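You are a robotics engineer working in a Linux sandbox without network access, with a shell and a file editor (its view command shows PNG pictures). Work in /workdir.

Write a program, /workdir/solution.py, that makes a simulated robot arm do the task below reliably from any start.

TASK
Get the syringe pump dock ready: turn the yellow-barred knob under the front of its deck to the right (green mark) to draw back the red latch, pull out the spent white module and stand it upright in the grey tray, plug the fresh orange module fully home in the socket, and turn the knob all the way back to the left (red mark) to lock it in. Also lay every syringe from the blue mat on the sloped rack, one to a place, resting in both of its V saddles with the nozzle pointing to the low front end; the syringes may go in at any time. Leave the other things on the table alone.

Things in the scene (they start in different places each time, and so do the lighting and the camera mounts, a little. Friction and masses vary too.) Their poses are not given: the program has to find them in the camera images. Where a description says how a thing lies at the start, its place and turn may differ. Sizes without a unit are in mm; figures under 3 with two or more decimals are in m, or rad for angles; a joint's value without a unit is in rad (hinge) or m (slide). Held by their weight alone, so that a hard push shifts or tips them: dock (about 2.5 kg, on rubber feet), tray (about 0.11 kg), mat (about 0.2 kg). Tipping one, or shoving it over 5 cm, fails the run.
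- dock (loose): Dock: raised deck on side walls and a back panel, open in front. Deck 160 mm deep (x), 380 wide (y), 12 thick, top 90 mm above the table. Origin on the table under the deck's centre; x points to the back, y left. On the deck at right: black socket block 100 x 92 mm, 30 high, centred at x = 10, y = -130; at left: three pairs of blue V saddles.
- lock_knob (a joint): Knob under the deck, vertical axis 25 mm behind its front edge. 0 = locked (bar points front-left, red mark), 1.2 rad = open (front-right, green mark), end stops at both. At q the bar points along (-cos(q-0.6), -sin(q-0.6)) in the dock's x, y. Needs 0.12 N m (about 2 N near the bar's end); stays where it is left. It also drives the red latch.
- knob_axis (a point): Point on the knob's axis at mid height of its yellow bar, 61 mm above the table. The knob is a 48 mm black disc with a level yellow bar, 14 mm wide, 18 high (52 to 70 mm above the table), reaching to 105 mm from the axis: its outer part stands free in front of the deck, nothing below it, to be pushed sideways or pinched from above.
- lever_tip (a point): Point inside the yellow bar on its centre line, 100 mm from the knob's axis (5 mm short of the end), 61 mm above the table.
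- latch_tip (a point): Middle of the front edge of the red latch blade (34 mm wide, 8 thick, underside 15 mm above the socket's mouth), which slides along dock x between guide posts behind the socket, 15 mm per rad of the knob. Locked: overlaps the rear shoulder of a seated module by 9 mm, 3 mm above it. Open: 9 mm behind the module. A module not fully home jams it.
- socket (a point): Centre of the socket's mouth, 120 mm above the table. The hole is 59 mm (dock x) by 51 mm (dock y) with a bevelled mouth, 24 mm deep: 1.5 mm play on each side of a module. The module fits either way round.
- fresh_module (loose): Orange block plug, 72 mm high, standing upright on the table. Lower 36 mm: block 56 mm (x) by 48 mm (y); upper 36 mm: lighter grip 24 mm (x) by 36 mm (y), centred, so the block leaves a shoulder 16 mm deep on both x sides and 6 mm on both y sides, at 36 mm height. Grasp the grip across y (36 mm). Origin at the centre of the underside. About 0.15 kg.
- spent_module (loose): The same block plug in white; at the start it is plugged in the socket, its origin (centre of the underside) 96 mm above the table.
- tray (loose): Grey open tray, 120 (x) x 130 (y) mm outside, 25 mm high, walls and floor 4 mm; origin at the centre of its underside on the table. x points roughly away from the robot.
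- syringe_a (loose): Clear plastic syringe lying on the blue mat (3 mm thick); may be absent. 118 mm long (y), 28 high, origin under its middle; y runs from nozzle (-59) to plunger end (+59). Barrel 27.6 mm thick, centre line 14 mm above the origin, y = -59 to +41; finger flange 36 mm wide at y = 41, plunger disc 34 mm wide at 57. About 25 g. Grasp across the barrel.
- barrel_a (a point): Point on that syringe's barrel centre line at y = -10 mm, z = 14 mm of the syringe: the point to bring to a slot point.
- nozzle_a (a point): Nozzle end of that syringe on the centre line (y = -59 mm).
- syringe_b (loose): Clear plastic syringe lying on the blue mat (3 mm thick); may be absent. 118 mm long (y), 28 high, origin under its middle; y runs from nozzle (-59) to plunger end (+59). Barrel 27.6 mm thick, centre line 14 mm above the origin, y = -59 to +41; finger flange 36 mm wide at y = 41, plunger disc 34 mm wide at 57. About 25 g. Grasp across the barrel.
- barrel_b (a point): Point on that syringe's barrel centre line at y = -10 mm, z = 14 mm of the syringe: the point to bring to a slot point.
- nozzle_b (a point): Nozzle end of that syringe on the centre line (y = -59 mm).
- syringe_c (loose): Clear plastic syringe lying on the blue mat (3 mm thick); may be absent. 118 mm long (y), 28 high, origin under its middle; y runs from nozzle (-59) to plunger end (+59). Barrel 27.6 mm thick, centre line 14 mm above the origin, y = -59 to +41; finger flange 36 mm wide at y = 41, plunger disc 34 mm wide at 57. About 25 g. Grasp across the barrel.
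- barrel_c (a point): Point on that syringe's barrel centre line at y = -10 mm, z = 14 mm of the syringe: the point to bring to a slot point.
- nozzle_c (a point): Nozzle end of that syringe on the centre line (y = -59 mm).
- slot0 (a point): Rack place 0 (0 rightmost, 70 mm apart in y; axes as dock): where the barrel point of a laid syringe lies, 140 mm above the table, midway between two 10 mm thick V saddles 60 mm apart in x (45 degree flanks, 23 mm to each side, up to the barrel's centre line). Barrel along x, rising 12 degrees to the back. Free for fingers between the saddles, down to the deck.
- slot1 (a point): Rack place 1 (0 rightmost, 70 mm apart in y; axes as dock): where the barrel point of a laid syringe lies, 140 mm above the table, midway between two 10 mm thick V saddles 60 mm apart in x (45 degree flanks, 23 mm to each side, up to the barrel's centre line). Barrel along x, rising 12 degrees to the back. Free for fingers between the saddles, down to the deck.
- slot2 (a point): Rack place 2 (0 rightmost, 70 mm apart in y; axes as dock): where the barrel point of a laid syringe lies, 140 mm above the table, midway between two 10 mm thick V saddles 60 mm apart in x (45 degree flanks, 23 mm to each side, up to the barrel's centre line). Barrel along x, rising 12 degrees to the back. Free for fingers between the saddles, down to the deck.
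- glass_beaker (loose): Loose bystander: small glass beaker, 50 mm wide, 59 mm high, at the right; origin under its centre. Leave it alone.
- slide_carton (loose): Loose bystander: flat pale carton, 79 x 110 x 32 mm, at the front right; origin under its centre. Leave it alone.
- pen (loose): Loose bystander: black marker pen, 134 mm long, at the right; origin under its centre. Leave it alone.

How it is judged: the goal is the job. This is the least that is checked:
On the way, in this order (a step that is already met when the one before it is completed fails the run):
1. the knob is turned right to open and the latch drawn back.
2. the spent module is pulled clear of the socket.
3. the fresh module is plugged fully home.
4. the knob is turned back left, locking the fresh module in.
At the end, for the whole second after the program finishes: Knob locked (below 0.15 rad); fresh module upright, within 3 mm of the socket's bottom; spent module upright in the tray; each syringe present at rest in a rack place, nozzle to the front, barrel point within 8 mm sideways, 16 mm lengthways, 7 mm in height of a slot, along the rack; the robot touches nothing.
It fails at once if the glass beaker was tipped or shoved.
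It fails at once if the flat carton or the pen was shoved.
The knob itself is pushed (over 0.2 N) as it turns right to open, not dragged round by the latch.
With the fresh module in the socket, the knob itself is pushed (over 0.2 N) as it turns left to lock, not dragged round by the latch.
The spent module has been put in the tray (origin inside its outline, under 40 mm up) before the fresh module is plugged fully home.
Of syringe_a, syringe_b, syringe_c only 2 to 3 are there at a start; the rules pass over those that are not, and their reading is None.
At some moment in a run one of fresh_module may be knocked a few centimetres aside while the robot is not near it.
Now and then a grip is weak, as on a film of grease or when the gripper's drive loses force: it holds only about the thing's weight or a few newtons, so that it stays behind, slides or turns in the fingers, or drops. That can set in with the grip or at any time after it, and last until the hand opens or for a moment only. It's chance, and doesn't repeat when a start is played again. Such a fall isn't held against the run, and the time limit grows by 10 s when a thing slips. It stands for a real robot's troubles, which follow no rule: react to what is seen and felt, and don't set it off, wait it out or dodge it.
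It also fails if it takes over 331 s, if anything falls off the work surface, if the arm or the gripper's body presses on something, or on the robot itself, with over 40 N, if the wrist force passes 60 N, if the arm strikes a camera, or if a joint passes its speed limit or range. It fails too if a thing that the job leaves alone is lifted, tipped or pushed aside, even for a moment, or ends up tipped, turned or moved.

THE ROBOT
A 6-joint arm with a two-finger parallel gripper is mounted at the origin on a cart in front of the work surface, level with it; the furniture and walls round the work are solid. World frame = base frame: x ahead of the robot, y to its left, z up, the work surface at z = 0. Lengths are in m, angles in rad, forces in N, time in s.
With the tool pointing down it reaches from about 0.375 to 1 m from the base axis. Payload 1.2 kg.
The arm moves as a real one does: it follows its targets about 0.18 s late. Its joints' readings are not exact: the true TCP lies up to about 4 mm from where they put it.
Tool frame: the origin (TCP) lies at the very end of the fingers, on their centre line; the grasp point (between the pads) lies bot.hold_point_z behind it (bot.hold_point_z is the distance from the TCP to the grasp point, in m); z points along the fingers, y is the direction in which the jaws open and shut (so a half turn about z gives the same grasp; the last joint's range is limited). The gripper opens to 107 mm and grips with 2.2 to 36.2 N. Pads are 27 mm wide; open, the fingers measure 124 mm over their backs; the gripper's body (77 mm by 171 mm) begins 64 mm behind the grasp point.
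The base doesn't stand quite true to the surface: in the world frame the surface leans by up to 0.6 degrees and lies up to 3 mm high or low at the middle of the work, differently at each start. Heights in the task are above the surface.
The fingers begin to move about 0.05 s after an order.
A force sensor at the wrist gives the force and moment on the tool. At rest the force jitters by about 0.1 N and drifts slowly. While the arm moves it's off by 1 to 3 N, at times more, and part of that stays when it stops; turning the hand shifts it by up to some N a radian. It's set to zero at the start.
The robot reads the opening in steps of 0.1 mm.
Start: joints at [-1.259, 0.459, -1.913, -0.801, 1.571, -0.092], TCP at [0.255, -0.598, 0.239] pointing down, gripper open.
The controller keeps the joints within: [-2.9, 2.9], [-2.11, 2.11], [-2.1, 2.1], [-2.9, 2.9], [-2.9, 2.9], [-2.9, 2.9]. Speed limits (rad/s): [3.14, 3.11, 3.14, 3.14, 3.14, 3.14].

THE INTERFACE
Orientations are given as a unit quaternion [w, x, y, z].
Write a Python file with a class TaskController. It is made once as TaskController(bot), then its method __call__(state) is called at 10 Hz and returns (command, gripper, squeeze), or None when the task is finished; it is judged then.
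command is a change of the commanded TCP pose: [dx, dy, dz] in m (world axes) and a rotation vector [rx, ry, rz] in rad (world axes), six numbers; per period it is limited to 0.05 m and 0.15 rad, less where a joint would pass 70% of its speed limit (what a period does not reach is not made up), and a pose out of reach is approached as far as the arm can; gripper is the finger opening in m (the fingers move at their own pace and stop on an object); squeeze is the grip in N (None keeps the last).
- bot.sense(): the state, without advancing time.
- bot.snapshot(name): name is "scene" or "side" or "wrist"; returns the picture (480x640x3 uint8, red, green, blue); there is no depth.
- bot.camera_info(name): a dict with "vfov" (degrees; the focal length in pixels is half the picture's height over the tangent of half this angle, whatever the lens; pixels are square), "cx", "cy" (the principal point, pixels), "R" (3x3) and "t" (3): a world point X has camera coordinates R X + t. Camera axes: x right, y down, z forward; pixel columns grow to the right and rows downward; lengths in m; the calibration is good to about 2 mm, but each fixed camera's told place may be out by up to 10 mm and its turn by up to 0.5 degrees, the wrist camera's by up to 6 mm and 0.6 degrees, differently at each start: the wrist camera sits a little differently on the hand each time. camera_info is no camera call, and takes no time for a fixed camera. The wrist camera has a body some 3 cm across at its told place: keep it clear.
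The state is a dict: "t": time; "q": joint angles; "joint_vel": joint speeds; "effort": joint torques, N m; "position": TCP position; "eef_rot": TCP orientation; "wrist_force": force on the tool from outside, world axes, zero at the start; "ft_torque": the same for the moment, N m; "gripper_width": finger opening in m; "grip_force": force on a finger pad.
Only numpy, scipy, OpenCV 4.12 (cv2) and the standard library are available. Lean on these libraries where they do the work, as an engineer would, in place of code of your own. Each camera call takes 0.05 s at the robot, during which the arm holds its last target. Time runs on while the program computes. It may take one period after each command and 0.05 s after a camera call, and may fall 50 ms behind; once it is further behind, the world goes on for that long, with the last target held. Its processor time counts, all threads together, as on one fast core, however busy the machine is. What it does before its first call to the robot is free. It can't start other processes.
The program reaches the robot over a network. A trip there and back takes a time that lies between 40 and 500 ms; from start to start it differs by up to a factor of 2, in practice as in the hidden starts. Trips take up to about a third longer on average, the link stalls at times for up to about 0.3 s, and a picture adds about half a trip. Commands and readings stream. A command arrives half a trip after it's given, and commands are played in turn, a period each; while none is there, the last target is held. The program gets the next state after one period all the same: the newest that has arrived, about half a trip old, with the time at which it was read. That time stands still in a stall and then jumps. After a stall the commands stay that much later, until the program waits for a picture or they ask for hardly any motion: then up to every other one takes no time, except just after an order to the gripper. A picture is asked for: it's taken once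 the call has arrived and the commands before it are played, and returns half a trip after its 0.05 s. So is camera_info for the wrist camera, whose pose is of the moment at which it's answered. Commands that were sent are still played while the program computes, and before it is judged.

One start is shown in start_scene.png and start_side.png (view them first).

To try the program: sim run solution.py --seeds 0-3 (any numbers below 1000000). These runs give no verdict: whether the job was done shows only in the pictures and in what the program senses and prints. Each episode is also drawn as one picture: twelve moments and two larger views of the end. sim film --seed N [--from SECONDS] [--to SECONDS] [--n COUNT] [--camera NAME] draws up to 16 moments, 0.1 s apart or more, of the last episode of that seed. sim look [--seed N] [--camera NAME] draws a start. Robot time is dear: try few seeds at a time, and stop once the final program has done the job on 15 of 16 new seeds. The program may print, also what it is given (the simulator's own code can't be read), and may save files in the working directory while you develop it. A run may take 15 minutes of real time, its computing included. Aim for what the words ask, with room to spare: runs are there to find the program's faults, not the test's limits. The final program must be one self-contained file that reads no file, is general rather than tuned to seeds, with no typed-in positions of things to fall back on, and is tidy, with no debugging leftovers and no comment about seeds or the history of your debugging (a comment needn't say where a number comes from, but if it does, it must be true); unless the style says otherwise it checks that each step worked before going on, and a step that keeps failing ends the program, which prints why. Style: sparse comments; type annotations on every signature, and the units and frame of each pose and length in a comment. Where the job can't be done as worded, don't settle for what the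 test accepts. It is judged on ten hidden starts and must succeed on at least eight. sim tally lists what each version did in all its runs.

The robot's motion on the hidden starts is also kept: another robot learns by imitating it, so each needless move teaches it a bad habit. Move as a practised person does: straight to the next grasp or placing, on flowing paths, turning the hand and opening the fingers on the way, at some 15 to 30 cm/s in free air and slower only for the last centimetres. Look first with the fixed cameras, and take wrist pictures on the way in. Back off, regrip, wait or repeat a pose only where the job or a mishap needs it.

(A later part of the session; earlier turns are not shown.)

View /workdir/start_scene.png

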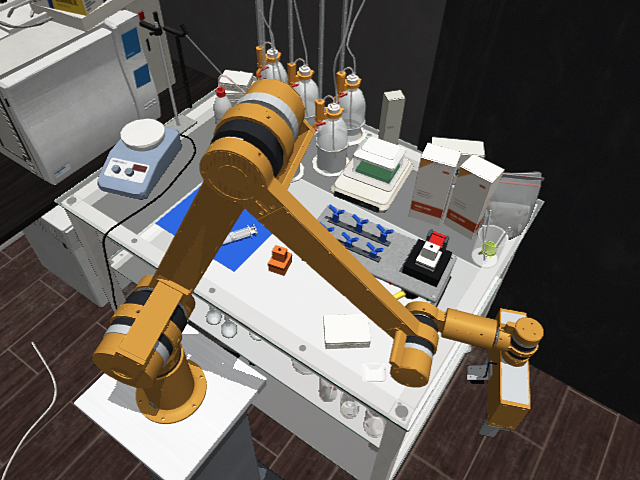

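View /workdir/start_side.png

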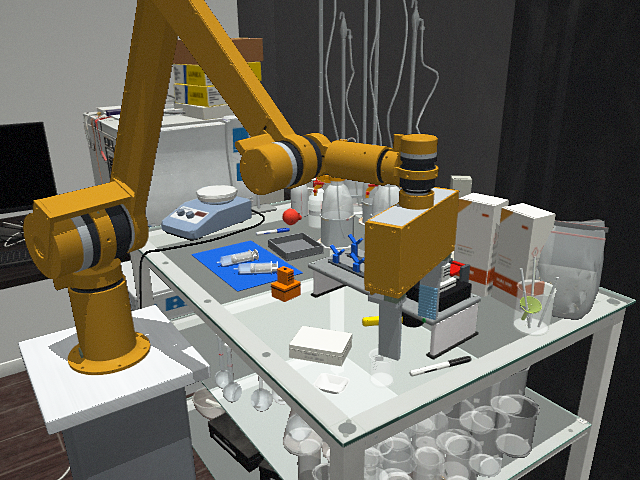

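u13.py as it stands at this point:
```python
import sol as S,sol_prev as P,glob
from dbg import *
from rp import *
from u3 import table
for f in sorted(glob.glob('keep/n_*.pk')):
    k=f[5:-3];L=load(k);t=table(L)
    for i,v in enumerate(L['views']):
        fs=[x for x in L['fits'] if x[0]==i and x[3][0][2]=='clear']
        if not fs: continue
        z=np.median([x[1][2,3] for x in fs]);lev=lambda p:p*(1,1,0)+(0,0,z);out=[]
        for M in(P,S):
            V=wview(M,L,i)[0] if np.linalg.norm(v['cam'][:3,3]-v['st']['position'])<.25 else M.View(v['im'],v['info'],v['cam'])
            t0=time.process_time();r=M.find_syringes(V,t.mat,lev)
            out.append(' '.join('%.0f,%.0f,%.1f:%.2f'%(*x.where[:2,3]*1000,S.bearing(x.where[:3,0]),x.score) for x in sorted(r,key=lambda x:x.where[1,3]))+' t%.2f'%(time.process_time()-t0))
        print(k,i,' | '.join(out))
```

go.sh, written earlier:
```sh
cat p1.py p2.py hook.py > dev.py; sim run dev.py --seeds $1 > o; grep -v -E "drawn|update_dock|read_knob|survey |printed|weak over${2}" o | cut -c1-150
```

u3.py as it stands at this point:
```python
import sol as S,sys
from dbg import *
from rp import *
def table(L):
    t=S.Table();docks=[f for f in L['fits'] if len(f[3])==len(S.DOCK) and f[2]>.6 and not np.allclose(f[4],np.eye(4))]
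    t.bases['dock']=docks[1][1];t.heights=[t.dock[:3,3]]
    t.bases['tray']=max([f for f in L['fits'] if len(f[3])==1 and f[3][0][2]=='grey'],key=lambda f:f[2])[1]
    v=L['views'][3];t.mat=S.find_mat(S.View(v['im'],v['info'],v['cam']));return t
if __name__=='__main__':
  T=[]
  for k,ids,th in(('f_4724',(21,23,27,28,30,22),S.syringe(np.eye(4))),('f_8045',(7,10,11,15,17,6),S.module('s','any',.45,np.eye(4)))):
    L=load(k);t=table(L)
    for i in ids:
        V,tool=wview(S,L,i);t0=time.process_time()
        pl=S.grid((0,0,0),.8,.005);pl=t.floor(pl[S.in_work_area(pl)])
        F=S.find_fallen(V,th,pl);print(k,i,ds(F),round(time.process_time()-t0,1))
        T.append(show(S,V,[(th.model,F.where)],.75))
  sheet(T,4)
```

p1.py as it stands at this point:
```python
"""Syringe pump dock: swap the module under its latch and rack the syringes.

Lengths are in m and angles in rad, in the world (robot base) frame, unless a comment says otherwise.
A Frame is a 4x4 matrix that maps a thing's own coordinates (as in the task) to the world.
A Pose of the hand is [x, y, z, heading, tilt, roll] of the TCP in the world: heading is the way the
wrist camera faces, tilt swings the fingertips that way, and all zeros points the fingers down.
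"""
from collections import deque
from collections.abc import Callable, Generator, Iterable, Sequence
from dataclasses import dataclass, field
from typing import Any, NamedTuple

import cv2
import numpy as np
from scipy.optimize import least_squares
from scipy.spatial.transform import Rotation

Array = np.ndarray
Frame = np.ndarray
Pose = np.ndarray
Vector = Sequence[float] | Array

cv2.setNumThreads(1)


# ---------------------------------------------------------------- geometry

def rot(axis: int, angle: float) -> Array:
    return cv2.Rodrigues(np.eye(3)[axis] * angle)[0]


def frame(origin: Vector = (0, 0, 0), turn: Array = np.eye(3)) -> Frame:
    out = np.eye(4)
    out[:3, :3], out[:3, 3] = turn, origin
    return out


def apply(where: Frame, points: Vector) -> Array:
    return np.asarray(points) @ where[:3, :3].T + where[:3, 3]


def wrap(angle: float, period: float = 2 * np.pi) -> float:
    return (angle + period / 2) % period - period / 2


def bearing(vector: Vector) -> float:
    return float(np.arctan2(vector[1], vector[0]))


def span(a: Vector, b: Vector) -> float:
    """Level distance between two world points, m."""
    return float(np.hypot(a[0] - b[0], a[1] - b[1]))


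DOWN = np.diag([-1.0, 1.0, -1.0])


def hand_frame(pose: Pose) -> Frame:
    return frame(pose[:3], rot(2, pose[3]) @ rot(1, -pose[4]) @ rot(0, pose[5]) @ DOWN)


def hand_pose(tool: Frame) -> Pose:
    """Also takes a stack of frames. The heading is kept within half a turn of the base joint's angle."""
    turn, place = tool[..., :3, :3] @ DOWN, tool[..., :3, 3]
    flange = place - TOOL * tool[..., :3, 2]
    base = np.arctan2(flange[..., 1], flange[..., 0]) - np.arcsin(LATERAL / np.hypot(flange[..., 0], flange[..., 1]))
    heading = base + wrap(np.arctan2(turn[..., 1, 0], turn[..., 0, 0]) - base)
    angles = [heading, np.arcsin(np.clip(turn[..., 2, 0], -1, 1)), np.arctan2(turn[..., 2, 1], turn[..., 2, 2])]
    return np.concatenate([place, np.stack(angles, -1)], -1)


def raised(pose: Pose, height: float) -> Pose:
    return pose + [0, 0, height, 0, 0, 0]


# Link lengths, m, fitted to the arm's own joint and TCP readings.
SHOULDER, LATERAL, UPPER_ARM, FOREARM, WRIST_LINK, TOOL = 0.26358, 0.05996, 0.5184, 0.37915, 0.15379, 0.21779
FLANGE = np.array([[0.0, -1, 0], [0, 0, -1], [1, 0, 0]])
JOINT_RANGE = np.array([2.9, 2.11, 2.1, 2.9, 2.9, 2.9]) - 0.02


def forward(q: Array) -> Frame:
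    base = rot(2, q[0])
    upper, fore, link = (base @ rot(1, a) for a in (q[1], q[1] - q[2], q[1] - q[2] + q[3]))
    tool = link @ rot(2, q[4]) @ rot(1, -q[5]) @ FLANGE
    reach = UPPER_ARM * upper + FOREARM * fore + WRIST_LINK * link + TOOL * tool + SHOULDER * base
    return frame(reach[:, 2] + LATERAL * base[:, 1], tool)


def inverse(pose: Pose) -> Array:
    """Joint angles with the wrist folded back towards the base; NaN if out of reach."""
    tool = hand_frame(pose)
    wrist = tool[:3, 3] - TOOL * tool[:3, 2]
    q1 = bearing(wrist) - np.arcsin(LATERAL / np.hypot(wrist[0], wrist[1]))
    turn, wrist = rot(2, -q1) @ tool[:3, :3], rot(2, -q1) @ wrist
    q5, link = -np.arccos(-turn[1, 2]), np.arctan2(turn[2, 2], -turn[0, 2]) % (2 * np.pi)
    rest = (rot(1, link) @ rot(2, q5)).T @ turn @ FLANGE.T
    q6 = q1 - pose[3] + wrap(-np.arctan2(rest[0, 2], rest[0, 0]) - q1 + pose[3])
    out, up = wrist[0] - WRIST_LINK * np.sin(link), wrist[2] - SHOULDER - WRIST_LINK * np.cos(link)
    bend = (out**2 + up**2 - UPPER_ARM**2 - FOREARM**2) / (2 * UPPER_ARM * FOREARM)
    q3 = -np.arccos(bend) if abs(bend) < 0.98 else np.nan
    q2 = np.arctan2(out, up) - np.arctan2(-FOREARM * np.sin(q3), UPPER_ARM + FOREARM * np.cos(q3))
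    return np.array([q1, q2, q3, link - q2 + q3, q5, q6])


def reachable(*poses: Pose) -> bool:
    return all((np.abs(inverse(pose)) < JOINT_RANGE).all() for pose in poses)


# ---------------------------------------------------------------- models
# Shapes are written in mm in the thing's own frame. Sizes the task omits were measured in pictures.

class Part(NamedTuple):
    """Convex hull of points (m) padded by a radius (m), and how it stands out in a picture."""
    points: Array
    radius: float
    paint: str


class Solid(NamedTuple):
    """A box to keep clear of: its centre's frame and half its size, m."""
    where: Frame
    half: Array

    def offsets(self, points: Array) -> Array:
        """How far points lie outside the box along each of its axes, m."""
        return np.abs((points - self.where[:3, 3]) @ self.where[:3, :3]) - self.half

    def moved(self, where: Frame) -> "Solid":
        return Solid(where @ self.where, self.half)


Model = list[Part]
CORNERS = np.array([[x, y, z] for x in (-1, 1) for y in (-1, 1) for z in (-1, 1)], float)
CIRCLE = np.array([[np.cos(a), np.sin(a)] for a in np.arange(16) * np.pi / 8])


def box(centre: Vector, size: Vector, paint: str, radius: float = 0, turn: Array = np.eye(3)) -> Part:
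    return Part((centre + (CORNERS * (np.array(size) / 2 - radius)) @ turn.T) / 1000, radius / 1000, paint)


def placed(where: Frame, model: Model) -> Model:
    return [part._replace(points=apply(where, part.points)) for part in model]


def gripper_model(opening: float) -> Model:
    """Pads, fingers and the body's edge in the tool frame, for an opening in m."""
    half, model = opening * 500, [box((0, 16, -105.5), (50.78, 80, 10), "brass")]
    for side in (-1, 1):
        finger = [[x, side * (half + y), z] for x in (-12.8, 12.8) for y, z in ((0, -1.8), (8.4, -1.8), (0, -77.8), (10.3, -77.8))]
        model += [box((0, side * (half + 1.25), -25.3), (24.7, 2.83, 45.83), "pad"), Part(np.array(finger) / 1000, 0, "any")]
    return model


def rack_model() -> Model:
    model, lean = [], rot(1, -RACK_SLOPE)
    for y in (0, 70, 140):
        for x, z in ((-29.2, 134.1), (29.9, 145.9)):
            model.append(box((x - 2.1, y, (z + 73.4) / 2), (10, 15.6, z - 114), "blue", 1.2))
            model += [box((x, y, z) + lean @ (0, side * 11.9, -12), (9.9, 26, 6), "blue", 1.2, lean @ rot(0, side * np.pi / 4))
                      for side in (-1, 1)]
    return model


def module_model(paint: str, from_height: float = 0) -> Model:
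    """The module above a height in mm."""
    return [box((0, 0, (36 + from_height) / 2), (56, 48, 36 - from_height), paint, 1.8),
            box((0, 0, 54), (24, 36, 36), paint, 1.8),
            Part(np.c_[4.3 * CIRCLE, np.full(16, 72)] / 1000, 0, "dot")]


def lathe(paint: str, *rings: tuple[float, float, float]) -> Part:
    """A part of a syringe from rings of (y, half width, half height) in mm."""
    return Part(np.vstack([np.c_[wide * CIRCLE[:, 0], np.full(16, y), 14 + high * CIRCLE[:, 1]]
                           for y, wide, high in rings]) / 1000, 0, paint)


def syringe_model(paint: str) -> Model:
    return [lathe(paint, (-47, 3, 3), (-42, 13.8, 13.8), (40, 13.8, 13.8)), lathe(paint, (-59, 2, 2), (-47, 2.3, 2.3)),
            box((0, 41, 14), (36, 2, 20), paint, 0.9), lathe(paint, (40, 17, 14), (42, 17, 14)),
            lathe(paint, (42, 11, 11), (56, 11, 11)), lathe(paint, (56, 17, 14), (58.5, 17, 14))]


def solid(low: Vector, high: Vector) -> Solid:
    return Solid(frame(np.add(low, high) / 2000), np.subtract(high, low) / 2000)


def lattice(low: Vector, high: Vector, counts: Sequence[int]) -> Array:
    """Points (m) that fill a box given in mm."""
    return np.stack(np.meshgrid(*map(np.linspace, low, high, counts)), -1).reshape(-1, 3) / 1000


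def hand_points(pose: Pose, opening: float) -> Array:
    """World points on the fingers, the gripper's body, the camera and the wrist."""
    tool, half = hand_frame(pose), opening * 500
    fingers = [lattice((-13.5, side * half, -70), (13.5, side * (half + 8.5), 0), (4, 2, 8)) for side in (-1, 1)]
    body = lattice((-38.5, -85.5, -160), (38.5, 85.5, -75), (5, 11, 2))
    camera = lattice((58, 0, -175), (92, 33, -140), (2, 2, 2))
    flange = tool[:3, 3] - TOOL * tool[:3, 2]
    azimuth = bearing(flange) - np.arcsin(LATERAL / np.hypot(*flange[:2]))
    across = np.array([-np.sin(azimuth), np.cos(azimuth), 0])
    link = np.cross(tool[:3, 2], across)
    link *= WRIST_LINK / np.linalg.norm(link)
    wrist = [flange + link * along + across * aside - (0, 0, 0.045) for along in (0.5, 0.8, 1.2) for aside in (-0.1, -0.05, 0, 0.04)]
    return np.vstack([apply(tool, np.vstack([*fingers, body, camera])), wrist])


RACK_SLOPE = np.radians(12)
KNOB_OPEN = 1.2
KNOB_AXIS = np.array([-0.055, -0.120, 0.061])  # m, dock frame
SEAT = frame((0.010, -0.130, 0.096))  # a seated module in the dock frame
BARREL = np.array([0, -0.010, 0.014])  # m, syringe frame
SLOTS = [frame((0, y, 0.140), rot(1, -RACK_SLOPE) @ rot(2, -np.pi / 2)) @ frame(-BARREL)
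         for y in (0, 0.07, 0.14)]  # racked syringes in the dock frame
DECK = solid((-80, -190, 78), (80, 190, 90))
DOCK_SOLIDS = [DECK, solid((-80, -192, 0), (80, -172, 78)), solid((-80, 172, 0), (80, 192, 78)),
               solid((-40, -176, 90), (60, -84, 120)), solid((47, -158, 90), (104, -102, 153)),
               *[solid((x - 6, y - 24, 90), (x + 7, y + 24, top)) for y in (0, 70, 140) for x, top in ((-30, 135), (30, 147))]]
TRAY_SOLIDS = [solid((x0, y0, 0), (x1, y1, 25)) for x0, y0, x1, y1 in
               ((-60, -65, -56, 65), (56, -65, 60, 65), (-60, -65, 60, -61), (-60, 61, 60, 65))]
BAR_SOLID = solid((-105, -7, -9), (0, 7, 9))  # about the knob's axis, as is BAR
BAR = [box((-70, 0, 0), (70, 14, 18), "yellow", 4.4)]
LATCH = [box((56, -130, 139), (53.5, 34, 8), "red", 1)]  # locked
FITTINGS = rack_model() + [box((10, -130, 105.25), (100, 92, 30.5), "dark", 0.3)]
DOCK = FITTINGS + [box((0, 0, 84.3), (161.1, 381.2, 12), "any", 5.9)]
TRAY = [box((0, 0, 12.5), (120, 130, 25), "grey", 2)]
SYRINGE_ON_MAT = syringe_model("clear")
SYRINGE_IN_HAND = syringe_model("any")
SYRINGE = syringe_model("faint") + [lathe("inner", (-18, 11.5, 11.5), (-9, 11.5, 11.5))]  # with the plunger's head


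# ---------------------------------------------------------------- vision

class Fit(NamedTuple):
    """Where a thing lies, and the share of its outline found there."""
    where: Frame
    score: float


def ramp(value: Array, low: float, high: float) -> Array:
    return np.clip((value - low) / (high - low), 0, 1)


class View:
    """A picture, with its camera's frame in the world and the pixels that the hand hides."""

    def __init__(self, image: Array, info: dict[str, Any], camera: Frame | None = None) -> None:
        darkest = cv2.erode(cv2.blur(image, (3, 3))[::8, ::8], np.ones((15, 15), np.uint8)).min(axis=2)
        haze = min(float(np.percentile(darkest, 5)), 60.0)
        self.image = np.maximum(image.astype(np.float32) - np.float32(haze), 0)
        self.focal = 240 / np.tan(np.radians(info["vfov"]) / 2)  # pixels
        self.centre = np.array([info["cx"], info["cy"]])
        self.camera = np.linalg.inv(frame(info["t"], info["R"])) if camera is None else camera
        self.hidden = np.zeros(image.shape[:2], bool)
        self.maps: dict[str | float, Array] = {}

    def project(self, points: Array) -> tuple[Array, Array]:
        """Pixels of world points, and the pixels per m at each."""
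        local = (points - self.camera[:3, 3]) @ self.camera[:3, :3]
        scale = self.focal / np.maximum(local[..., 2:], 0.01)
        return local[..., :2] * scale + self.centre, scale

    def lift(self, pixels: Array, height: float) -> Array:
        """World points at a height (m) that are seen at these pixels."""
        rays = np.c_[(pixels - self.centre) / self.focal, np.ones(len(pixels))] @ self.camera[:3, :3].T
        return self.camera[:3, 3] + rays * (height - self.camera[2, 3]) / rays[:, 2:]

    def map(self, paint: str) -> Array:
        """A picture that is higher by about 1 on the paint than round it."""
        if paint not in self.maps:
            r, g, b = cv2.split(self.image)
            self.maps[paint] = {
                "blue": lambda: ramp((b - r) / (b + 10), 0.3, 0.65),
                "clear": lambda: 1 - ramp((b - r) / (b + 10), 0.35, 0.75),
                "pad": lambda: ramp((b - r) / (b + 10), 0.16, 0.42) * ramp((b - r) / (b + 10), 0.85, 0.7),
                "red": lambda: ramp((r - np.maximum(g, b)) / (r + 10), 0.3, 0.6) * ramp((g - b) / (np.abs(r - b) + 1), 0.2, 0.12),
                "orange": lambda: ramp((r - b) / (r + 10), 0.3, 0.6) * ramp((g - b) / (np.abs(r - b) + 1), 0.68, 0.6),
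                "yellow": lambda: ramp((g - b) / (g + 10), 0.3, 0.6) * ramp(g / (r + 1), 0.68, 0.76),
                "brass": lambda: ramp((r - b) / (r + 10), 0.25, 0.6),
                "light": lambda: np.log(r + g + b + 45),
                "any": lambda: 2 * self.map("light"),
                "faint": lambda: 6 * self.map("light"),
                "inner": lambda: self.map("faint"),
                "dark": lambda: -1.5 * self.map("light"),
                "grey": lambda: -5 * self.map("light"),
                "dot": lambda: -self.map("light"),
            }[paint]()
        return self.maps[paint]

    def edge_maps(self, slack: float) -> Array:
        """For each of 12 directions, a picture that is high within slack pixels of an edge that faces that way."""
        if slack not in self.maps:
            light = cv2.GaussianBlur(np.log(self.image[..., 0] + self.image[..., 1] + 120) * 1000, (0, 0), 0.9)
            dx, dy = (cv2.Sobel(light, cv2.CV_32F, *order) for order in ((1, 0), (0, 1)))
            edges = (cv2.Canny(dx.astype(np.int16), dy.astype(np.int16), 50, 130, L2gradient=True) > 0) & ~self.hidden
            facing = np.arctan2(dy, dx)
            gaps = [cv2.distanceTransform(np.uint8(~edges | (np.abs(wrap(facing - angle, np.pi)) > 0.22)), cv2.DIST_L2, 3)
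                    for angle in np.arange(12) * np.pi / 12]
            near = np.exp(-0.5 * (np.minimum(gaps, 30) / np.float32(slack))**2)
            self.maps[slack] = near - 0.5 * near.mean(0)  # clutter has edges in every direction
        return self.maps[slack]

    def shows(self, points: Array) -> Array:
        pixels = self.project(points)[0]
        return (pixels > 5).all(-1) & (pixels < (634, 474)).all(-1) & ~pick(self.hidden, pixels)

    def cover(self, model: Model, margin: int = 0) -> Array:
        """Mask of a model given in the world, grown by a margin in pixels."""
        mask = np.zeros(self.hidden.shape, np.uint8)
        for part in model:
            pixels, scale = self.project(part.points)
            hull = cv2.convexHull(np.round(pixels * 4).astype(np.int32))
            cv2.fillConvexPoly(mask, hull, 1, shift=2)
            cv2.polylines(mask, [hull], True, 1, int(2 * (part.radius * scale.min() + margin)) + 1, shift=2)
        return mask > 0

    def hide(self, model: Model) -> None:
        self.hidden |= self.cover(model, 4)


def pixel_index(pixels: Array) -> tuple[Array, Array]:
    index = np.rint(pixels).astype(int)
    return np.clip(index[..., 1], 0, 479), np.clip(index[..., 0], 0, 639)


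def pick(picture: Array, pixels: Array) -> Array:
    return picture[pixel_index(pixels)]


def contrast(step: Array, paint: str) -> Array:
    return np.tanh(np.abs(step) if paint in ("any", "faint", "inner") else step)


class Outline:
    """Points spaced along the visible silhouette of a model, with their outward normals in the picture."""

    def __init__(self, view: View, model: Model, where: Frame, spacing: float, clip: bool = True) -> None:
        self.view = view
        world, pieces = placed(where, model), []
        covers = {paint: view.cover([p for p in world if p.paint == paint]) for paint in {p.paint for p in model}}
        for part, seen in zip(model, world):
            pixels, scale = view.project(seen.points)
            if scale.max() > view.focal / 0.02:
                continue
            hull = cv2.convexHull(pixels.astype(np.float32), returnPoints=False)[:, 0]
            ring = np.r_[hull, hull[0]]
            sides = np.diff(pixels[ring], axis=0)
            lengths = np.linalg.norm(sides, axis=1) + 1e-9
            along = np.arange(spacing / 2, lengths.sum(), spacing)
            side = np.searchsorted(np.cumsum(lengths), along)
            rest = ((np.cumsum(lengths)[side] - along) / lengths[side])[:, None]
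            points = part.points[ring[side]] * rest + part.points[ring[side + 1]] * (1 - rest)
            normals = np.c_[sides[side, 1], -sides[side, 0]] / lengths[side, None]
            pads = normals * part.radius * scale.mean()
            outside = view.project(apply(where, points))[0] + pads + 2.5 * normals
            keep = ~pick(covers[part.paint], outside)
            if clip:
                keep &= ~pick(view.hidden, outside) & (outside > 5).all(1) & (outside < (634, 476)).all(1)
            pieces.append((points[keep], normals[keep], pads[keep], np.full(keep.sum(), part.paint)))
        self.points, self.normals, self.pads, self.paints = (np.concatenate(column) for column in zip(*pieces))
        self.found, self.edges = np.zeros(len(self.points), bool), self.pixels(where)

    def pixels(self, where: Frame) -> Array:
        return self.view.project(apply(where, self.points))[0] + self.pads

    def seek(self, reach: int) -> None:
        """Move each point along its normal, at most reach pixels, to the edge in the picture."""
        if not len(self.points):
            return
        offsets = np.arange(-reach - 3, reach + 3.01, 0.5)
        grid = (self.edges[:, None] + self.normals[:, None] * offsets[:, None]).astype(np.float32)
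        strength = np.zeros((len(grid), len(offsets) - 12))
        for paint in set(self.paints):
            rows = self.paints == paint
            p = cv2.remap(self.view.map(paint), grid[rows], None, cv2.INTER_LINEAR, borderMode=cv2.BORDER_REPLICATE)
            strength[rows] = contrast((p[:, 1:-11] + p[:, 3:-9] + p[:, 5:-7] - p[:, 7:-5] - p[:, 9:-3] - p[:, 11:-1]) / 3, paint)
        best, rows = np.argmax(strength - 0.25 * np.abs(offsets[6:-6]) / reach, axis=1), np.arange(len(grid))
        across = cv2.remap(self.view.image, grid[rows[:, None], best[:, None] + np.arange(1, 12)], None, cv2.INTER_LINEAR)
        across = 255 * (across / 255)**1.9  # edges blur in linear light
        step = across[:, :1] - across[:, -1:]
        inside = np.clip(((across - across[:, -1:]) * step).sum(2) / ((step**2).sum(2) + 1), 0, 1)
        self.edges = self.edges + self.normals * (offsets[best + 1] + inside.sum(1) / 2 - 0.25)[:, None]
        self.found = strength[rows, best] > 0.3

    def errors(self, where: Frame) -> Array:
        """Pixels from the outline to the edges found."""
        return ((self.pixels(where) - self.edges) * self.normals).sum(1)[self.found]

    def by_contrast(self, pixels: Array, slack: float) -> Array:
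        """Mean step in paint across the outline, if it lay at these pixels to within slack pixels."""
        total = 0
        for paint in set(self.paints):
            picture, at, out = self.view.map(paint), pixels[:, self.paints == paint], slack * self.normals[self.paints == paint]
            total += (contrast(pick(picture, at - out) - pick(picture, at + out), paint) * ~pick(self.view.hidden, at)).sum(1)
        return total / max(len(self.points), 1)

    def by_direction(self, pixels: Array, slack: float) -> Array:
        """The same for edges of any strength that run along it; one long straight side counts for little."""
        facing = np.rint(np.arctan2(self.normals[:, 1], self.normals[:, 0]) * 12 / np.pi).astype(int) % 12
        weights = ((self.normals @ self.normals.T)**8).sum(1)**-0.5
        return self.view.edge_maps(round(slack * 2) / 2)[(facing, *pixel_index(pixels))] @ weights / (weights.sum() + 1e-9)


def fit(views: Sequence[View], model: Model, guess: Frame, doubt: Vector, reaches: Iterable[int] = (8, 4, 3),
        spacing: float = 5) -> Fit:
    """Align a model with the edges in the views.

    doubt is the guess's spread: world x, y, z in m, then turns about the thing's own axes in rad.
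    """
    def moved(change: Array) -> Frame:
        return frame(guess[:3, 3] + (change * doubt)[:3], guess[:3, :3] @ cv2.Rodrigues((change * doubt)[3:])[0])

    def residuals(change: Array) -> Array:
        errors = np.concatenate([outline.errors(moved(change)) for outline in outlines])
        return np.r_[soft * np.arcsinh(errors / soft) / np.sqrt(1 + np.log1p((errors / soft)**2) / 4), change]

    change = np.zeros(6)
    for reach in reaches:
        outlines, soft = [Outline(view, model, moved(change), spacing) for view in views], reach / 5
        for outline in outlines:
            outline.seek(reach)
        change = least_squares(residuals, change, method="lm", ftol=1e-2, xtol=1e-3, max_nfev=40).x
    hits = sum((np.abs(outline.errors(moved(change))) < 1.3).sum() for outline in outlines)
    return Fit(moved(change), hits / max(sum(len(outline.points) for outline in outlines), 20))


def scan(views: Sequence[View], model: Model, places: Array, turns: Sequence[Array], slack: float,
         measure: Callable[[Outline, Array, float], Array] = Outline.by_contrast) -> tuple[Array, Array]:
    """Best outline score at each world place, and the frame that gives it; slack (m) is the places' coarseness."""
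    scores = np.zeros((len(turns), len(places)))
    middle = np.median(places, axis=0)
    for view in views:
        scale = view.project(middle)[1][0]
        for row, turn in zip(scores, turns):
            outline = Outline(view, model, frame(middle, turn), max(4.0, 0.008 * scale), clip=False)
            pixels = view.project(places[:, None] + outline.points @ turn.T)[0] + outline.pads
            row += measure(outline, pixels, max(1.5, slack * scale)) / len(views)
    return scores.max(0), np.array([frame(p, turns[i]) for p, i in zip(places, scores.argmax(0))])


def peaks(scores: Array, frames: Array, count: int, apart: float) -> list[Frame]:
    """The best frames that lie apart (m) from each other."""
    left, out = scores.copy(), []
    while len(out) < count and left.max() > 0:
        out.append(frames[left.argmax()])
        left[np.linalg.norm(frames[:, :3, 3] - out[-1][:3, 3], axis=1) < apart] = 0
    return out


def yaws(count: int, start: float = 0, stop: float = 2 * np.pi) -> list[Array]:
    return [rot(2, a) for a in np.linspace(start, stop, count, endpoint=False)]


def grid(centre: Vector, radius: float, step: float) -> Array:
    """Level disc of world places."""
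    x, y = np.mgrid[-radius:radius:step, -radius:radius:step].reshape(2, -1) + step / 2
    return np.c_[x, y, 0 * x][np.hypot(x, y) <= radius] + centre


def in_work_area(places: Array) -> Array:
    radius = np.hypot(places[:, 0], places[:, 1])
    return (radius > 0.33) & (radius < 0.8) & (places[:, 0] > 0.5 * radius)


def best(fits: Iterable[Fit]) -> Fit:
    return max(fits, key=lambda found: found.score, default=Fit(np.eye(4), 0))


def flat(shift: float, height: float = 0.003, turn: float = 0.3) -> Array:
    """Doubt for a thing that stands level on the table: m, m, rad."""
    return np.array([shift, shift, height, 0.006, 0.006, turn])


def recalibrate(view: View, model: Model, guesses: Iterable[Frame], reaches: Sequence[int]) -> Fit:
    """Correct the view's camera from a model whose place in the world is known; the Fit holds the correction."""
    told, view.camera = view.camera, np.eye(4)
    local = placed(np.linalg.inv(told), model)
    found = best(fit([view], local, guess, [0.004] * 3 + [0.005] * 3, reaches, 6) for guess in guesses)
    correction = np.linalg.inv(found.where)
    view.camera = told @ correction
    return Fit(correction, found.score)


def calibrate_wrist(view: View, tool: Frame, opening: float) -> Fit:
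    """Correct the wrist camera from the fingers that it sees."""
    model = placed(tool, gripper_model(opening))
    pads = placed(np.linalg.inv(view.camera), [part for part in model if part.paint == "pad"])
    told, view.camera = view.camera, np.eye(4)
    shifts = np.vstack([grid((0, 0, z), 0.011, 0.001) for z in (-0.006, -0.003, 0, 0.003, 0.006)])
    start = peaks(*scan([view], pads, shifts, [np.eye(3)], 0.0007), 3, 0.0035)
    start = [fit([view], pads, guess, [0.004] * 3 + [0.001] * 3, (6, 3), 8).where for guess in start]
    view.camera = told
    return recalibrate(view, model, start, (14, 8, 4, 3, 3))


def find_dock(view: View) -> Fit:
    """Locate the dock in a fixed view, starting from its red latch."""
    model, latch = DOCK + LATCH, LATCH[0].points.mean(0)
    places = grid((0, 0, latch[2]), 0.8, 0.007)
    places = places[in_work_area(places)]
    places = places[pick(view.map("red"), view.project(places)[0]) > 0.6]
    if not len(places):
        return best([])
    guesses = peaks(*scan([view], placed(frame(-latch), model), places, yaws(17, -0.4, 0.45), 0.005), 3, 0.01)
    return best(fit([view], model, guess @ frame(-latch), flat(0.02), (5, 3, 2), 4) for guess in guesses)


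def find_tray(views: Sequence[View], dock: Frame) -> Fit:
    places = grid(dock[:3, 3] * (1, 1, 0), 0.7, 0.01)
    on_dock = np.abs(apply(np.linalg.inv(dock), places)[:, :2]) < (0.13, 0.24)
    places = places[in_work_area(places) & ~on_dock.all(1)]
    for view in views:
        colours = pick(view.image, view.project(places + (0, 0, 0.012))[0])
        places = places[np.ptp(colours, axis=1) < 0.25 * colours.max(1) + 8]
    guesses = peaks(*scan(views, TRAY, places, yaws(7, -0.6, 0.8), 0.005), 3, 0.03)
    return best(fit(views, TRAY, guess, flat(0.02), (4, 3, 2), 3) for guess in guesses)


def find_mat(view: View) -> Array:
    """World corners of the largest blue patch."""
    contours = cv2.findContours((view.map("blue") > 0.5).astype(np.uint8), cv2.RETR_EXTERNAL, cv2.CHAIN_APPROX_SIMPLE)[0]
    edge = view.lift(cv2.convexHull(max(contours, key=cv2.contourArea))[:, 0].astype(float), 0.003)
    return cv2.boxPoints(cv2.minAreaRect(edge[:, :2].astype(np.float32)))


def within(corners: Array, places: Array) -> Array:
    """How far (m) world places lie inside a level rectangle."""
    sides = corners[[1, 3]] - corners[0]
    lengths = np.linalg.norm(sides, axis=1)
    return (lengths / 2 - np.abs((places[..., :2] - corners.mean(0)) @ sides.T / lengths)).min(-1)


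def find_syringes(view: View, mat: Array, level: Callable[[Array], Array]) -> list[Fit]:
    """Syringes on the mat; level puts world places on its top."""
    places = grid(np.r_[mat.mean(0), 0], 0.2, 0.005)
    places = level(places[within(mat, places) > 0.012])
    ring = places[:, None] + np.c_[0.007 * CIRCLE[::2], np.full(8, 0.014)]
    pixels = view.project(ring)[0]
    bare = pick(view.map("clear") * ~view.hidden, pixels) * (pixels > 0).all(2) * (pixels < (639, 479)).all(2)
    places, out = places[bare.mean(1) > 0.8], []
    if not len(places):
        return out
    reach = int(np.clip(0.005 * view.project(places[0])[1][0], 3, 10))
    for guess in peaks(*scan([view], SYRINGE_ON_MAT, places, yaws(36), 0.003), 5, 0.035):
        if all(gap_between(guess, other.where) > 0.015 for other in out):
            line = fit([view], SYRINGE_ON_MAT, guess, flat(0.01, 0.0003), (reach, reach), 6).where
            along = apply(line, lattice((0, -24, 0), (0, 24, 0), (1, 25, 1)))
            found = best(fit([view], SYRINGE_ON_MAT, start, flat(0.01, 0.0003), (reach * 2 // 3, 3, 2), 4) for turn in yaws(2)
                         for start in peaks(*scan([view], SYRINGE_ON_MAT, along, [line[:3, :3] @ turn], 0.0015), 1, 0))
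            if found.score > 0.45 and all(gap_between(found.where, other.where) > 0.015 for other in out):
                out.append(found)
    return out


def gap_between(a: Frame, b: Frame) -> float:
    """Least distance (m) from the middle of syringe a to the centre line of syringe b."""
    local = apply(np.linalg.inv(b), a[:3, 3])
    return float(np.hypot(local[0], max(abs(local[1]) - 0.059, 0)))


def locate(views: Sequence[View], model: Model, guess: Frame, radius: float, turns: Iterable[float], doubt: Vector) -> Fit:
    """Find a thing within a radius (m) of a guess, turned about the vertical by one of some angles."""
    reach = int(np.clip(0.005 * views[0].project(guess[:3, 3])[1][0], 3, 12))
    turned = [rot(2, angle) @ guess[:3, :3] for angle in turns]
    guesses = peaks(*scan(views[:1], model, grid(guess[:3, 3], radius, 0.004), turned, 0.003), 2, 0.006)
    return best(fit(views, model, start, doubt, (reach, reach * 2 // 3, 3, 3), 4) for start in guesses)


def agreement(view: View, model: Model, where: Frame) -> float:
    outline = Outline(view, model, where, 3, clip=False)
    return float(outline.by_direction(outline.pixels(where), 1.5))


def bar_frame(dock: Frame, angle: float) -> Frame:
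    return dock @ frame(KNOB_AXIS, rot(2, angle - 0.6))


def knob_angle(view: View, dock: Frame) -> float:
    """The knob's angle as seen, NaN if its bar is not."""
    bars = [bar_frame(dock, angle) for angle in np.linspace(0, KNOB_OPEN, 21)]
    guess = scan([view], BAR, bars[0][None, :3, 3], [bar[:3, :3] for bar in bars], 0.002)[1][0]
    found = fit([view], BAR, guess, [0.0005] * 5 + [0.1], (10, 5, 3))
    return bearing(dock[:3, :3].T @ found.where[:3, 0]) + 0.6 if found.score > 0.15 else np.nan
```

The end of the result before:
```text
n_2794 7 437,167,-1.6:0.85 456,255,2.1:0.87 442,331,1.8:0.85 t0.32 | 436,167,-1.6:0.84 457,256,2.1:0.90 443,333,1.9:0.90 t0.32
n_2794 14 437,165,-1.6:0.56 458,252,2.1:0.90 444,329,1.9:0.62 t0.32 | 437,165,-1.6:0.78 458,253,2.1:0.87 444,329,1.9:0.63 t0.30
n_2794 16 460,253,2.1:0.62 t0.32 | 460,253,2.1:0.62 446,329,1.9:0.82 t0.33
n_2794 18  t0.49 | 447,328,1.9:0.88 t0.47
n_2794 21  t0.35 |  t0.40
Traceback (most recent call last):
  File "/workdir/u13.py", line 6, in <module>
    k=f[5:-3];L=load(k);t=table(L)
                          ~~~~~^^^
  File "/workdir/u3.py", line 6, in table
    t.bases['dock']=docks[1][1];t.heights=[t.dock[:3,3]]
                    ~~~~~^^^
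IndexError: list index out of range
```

```bash
cd /workdir && sed -i 's/len(f\[3\])==len(S.DOCK) and/len(f[3]) in(19,20) and/' u3.py && python3 u13.py | grep -v "  t0.[0-9]* |  t"
```

```text
n_2794 7 437,167,-1.6:0.85 456,255,2.1:0.87 442,331,1.8:0.85 t0.29 | 436,167,-1.6:0.84 457,256,2.1:0.90 443,333,1.9:0.90 t0.31
n_2794 14 437,165,-1.6:0.56 458,252,2.1:0.90 444,329,1.9:0.62 t0.29 | 437,165,-1.6:0.78 458,253,2.1:0.87 444,329,1.9:0.63 t0.28
n_2794 16 460,253,2.1:0.62 t0.34 | 460,253,2.1:0.62 446,329,1.9:0.82 t0.24
n_2794 18  t0.38 | 447,328,1.9:0.88 t0.36
n_3153 7 449,163,-1.9:0.79 428,257,-1.9:0.53 452,350,1.6:0.56 t0.32 | 449,163,-1.9:0.85 428,257,-1.9:0.50 463,352,1.6:0.67 t0.31
n_3153 12 451,166,-1.9:0.73 430,257,-1.9:0.68 t0.25 | 451,166,-1.9:0.74 430,257,-1.9:0.69 t0.26
n_3153 14 431,257,-1.9:0.69 449,353,-1.6:0.65 t0.23 | 432,257,-1.9:0.59 449,353,-1.6:0.65 t0.25
n_3153 16 451,354,-1.6:0.64 t0.15 | 450,354,-1.6:0.65 t0.15
n_4469 7 424,185,-2.1:0.88 456,269,-1.7:0.82 432,364,-1.6:0.62 t0.27 | 424,184,-2.1:0.88 456,269,-1.7:0.79 443,363,1.5:0.69 t0.30
n_4469 12 423,179,-2.1:0.71 447,361,1.5:0.70 t0.38 | 423,179,-2.1:0.70 457,266,-1.7:0.59 447,361,1.5:0.70 t0.33
n_4469 14 458,266,-1.7:0.58 t0.32 | 458,265,-1.7:0.82 449,359,1.5:0.61 t0.25
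n_4469 16 450,360,1.5:0.70 t0.19 | 450,360,1.5:0.69 t0.20
n_4806 7 439,178,-1.6:0.91 425,260,1.8:0.91 458,342,1.8:0.71 t0.27 | 440,179,-1.6:0.91 425,260,1.8:0.94 442,339,-1.3:0.97 t0.29
n_4806 12 444,178,-1.6:0.60 431,259,1.8:0.68 446,338,-1.3:0.62 t0.29 | 444,178,-1.6:0.61 431,259,1.8:0.68 446,338,-1.3:0.61 t0.32
n_4806 14 432,259,1.9:0.69 448,338,-1.3:0.68 t0.25 | 432,259,1.9:0.72 448,339,-1.3:0.68 t0.24
n_4806 15 432,260,1.8:0.60 448,339,-1.3:0.70 t0.23 | 432,260,1.8:0.62 448,339,-1.3:0.70 t0.24
n_6667 7 414,172,-2.3:0.72 441,255,-1.8:0.94 t0.21 | 412,171,-2.2:0.88 442,256,-1.8:0.97 t0.20
n_6667 12 414,173,-2.3:0.79 444,257,-1.8:0.61 t0.24 | 414,173,-2.3:0.80 444,257,-1.8:0.66 t0.24
n_6667 15 467,98,-1.6:0.51 445,258,-1.8:0.65 t0.24 | 408,97,-1.6:0.45 445,257,-1.8:0.70 t0.19
n_7280 7 418,218,1.9:0.88 413,322,-1.6:0.94 t0.20 | 417,218,1.9:0.94 412,321,-1.6:0.94 t0.20
n_7280 12 422,215,1.9:0.66 414,320,-1.6:0.72 t0.24 | 422,215,1.9:0.66 414,320,-1.6:0.74 t0.24
n_7280 15 415,320,-1.6:0.89 t0.15 | 415,320,-1.6:0.89 t0.16
n_7694 7 433,203,-2.7:0.70 443,342,-1.9:0.81 t0.20 | 433,204,-2.7:0.79 442,341,-1.9:0.83 t0.21
n_7694 13 440,200,-2.7:0.59 445,338,-1.9:0.73 t0.22 | 439,200,-2.7:0.75 445,338,-1.9:0.77 t0.23
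n_7694 15 448,338,-1.9:0.86 t0.17 | 448,338,-1.9:0.88 t0.15
n_8045 7 439,163,2.2:0.93 427,253,-1.0:0.84 452,340,-1.7:0.79 t0.31 | 440,165,2.2:0.97 423,250,-1.0:0.85 464,338,1.5:0.64 t0.34
n_8045 13 443,166,2.2:0.72 423,251,-1.0:0.67 t0.26 | 444,166,2.2:0.78 423,251,-1.0:0.65 t0.25
n_8045 15 427,251,-1.0:0.61 t0.29 | 427,251,-1.0:0.64 456,339,-1.7:0.77 t0.33
n_8045 17  t0.46 | 458,338,-1.7:0.71 t0.36
n_8527 7 458,152,-1.6:0.77 447,242,1.8:0.90 449,322,1.7:0.88 t0.32 | 457,152,-1.6:0.81 448,242,1.8:0.81 448,322,1.7:0.91 t0.35
n_8527 12 459,151,-1.6:0.59 450,240,1.8:0.64 449,320,1.7:0.55 t0.37 | 459,151,-1.5:0.58 450,240,1.8:0.67 449,320,1.7:0.56 t0.37
n_8527 14 451,240,1.8:0.58 540,254,0.0:0.65 450,320,1.7:0.65 t0.36 | 540,238,0.0:0.53 451,240,1.8:0.59 450,320,1.7:0.66 t0.37
n_8527 16 452,321,1.7:0.73 t0.35 | 451,321,1.7:0.75 t0.36
n_9482 7 448,180,-1.6:0.72 443,249,1.5:0.87 430,342,-1.3:0.88 t0.27 | 449,180,-1.6:0.72 443,250,1.5:0.94 430,342,-1.3:0.85 t0.31
n_9964 7 411,189,-2.6:0.82 451,295,-3.1:0.81 t0.22 | 409,187,-2.6:0.88 449,294,-3.1:0.97 t0.24
n_9964 18 416,189,-2.6:0.67 454,297,-3.0:0.71 t0.29 | 416,189,-2.6:0.68 454,297,-3.0:0.70 t0.28
n_9964 20 457,297,-3.1:0.64 t0.17 | 457,297,-3.1:0.64 t0.17
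```

```bash
cd /workdir && python3 - <<'E'
def sub(s,a,b):
    assert s.count(a)==1,(s.count(a),a)
    return s.replace(a,b)
s=open('p1.py').read()
s=sub(s,'''            if found.score > 0.45 and all(''','''            flanks = apply(found.where, [lattice((x, -35, 14), (x, 30, 14), (1, 8, 1)) for x in (-19, 19)])
            mat_both_sides = ((pick(view.map("clear"), view.project(flanks)[0]) < 0.5) | ~view.shows(flanks)).mean(1).min() > 0.3
            if found.score > 0.45 and mat_both_sides and all(''')
s=sub(s,'''    pixels = view.project(ring)[0]
    bare = pick(view.map("clear") * ~view.hidden, pixels) * (pixels > 0).all(2) * (pixels < (639, 479)).all(2)
''','''    bare = pick(view.map("clear"), view.project(ring)[0]) * view.shows(ring)
''')
open('p1.py','w').write(s)
E
cat p1.py p2.py > sol.py; python3 u13.py | cut -d'|' -f2 | awk '{printf "%d ", NF-1}'; echo;  python3 u13.py | grep -E "6667 15|8527 14"; bash go.sh 11 ""; cp o o11;  bash go.sh 14 "|in_hand"
```

```text
3 3 2 1 0 2 2 2 1 0 2 3 2 1 0 3 3 2 2 2 2 2 0 0 2 2 1 0 2 2 1 0 3 2 2 1 0 3 3 2 1 0 3 2 2 1 0 
n_6667 15 467,98,-1.6:0.51 445,258,-1.8:0.65 t0.28 | 408,97,-1.6:0.45 445,257,-1.8:0.70 t0.24
n_8527 14 451,240,1.8:0.58 540,254,0.0:0.65 450,320,1.7:0.65 t0.34 | 451,240,1.8:0.59 450,320,1.7:0.66 t0.28
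seed 11: ran (86.64 s, 2.67 s of it while the program computed)
  peaks (forces smoothed over 0.04 s; joint_speed as a share of its limit): {'wrist_N': 11.4, 'joint_speed': 0.52}
    d/q_4806.pk
    11.1 sight spent module[ 559.3 -276.5   94.6] [-0.005  0.005 -0.137] [0.99]
    13.0 grasp [ 0.563  -0.2767  0.1417 -0.1347  0.4452 -0.0055] w=0.036 skew=0.0 o=0.054 tray []
    16.8 in_hand [-0.6  0.   0.6] [0.    0.002 0.   ] [0.83, 0.83]
    19.6 put [-0.1  0.6 -1.7] [-0.     0.     0.001] [0.99, 1.0]
    19.8 survey_loose_things [[0.61, 0.255], [0.425, 0.26], [0.442, 0.34], [0.439, 0.179], [0.451, -0.025]] [0.71, 0.91, 0.77, 0.77, 0.97, 0.73, 0.84,
    22.6 sight fresh module[453.7 -27.   -2.1] [0.002 0.004 1.871] [0.98, 0.49]
    24.5 grasp [ 0.4543 -0.0287  0.0426 -1.2701  0.2541 -0.0026] w=0.036 skew=0.0 o=0.054 dock []
    27.4 in_hand [0.3 0.  0.2] [-0.     0.005 -0.   ] [0.96, 0.99]
    29.9 put [0.1 0.2 0.8] [-0.    -0.001 -0.   ] []
    31.5 plug_in [ 0.1 -0.2 -0.7] [0.007 0.006 0.004] [0.69]
    37.7 sight syringe[444.1 177.7   0.1] [ 0.007  0.001 -1.631] [0.6, 0.23, 0.59, 0.63, 0.23, 0.72, 0.66, 0.31]
    39.9 grasp [ 0.4371  0.1781  0.0061 -0.0603  0.0072  0.0011] w=0.0274 skew=0 o=0.045 dock []
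    42.3 in_hand [0. 0. 0.] [0. 0. 0.] [0.72, 0.41]
    44.5 put [0.3 0.3 0.4] [ 0.     0.001 -0.001] []
    47.0 sight syringe[432.2 258.4  -0.3] [-0.002 -0.001  1.851] [0.51, 0.62, 0.28, 0.33, 0.34, 0.51]
    49.1 grasp [0.439  0.2604 0.0058 0.3802 0.0021 0.0009] w=0.0274 skew=-0.1 o=0.048 dock []
    53.3 in_hand [-6.6  0.   0. ] [0. 0. 0.] [0.44, 0.42, 0.33, 0.54]
    Trouble with the syringe: it has turned too far in the fingers
    60.7 search syringe[433.  256.9  -0.1] [-0.002  0.001  1.848] [0.66, 0.69, 0.3, 0.85, 0.91, 0.36]
    62.4 sight syringe[432.5 258.   -0.4] [ 0.002 -0.001  1.864] [0.28, 0.35, 0.64, 0.74, 0.77, 0.3]
    64.7 grasp [ 0.4392  0.26    0.0056  0.393  -0.0015  0.0011] w=0.0274 skew=-0.1 o=0.048 dock []
    69.2 in_hand [0. 0. 0.] [0. 0. 0.] [0.36, 0.44, 0.47, 0.37]
    71.5 put [ 0.2 -0.  -0.1] [-0.  0. -0.] []
    75.6 sight syringe[448.8 338.7  -0.4] [ 0.002  0.001 -1.325] [0.21, 0.28, 0.6]
    77.7 grasp [0.442  0.337  0.0056 0.2454 0.0023 0.0009] w=0.0274 skew=0 o=0.045 dock []
    80.8 in_hand [0. 0. 0.] [0. 0. 0.] [0.71, 0.29]
    82.8 put [0.6 0.5 1.5] [-0.     0.    -0.001] []
    85.0 inspect (True, [(False, [-1.0, 1.0, 138.0]), (False, [2.0, 70.0, 139.0]), (False, [1.0, 140.0, 140.0])]) [0.39, 0.3, 0.29, 0.39, 0.15, 0.17, 
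    Done: the dock is ready
1 run
seed 14: ran (74.39 s, 2.4 s of it while the program computed)
  peaks (forces smoothed over 0.04 s; joint_speed as a share of its limit): {'wrist_N': 11.39, 'joint_speed': 0.47}
    d/q_9482.pk
    11.5 sight spent module[ 650.4 -262.3   97.2] [-0.005  0.005  0.113] [0.96]
    13.4 grasp [ 0.6541 -0.2616  0.1443  0.1149  0.4448 -0.005 ] w=0.036 skew=0.0 o=0.054 tray []
    20.2 put [-0.1  0.7 -1.5] [-0.     0.     0.001] [0.98, 0.51]
    20.5 survey_loose_things [[0.624, 0.271], [0.43, 0.342], [0.443, 0.25], [0.449, 0.18], [0.5, -0.038]] [0.66, 0.9, 0.67, 0.94, 0.71, 0.95, 0.82, 0.
    23.2 sight fresh module[509.9 -67.2   0.1] [0.004 0.007 1.621] [0.98, 0.46]
    25.4 grasp [ 0.512  -0.0668  0.0448  0.0519  0.246  -0.0077] w=0.024 skew=0.0 o=0.042 dock []
    31.5 put [-0.1 -0.2  0.9] [ 0.     0.001 -0.   ] []
    34.3 plug_in [-0.1  0.2  0.4] [-0.006 -0.007 -0.002] [0.71]
    40.7 sight syringe[450.6 180.6   2.4] [ 0.007  0.001 -1.585] [0.64, 0.28, 0.83, 0.71, 0.37, 0.33, 0.35, 0.6]
    42.9 grasp [ 0.4436  0.1807  0.0084 -0.0139  0.0067  0.0009] w=0.0274 skew=0 o=0.045 dock []
    47.7 put [0.3 0.3 0.8] [-0.     0.001 -0.001] []
    51.4 sight syringe[448.4 251.    2.2] [0.004 0.001 1.465] [0.77, 0.71, 0.39, 0.79, 0.67, 0.33]
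    53.5 grasp [0.4554 0.2503 0.0082 3.0355 0.0044 0.0007] w=0.0274 skew=0 o=0.045 dock []
    59.6 put [0.1 0.2 0.7] [-0.     0.001 -0.001] []
    62.6 sight syringe[433.  342.3   1.9] [ 0.004  0.001 -1.298] [0.26, 0.32, 0.59]
    64.7 grasp [0.4263 0.3404 0.0079 0.2724 0.0042 0.0008] w=0.0274 skew=0 o=0.045 dock []
    70.3 put [0.4 0.3 1.9] [-0.     0.001 -0.001] []
    72.7 inspect (True, [(False, [4.0, -1.0, 138.0]), (False, [1.0, 70.0, 138.0]), (False, [1.0, 141.0, 140.0])]) [0.09, 0.05, 0.29, 0.12, 0.25, 0.29,
    Done: the dock is ready
1 run
```

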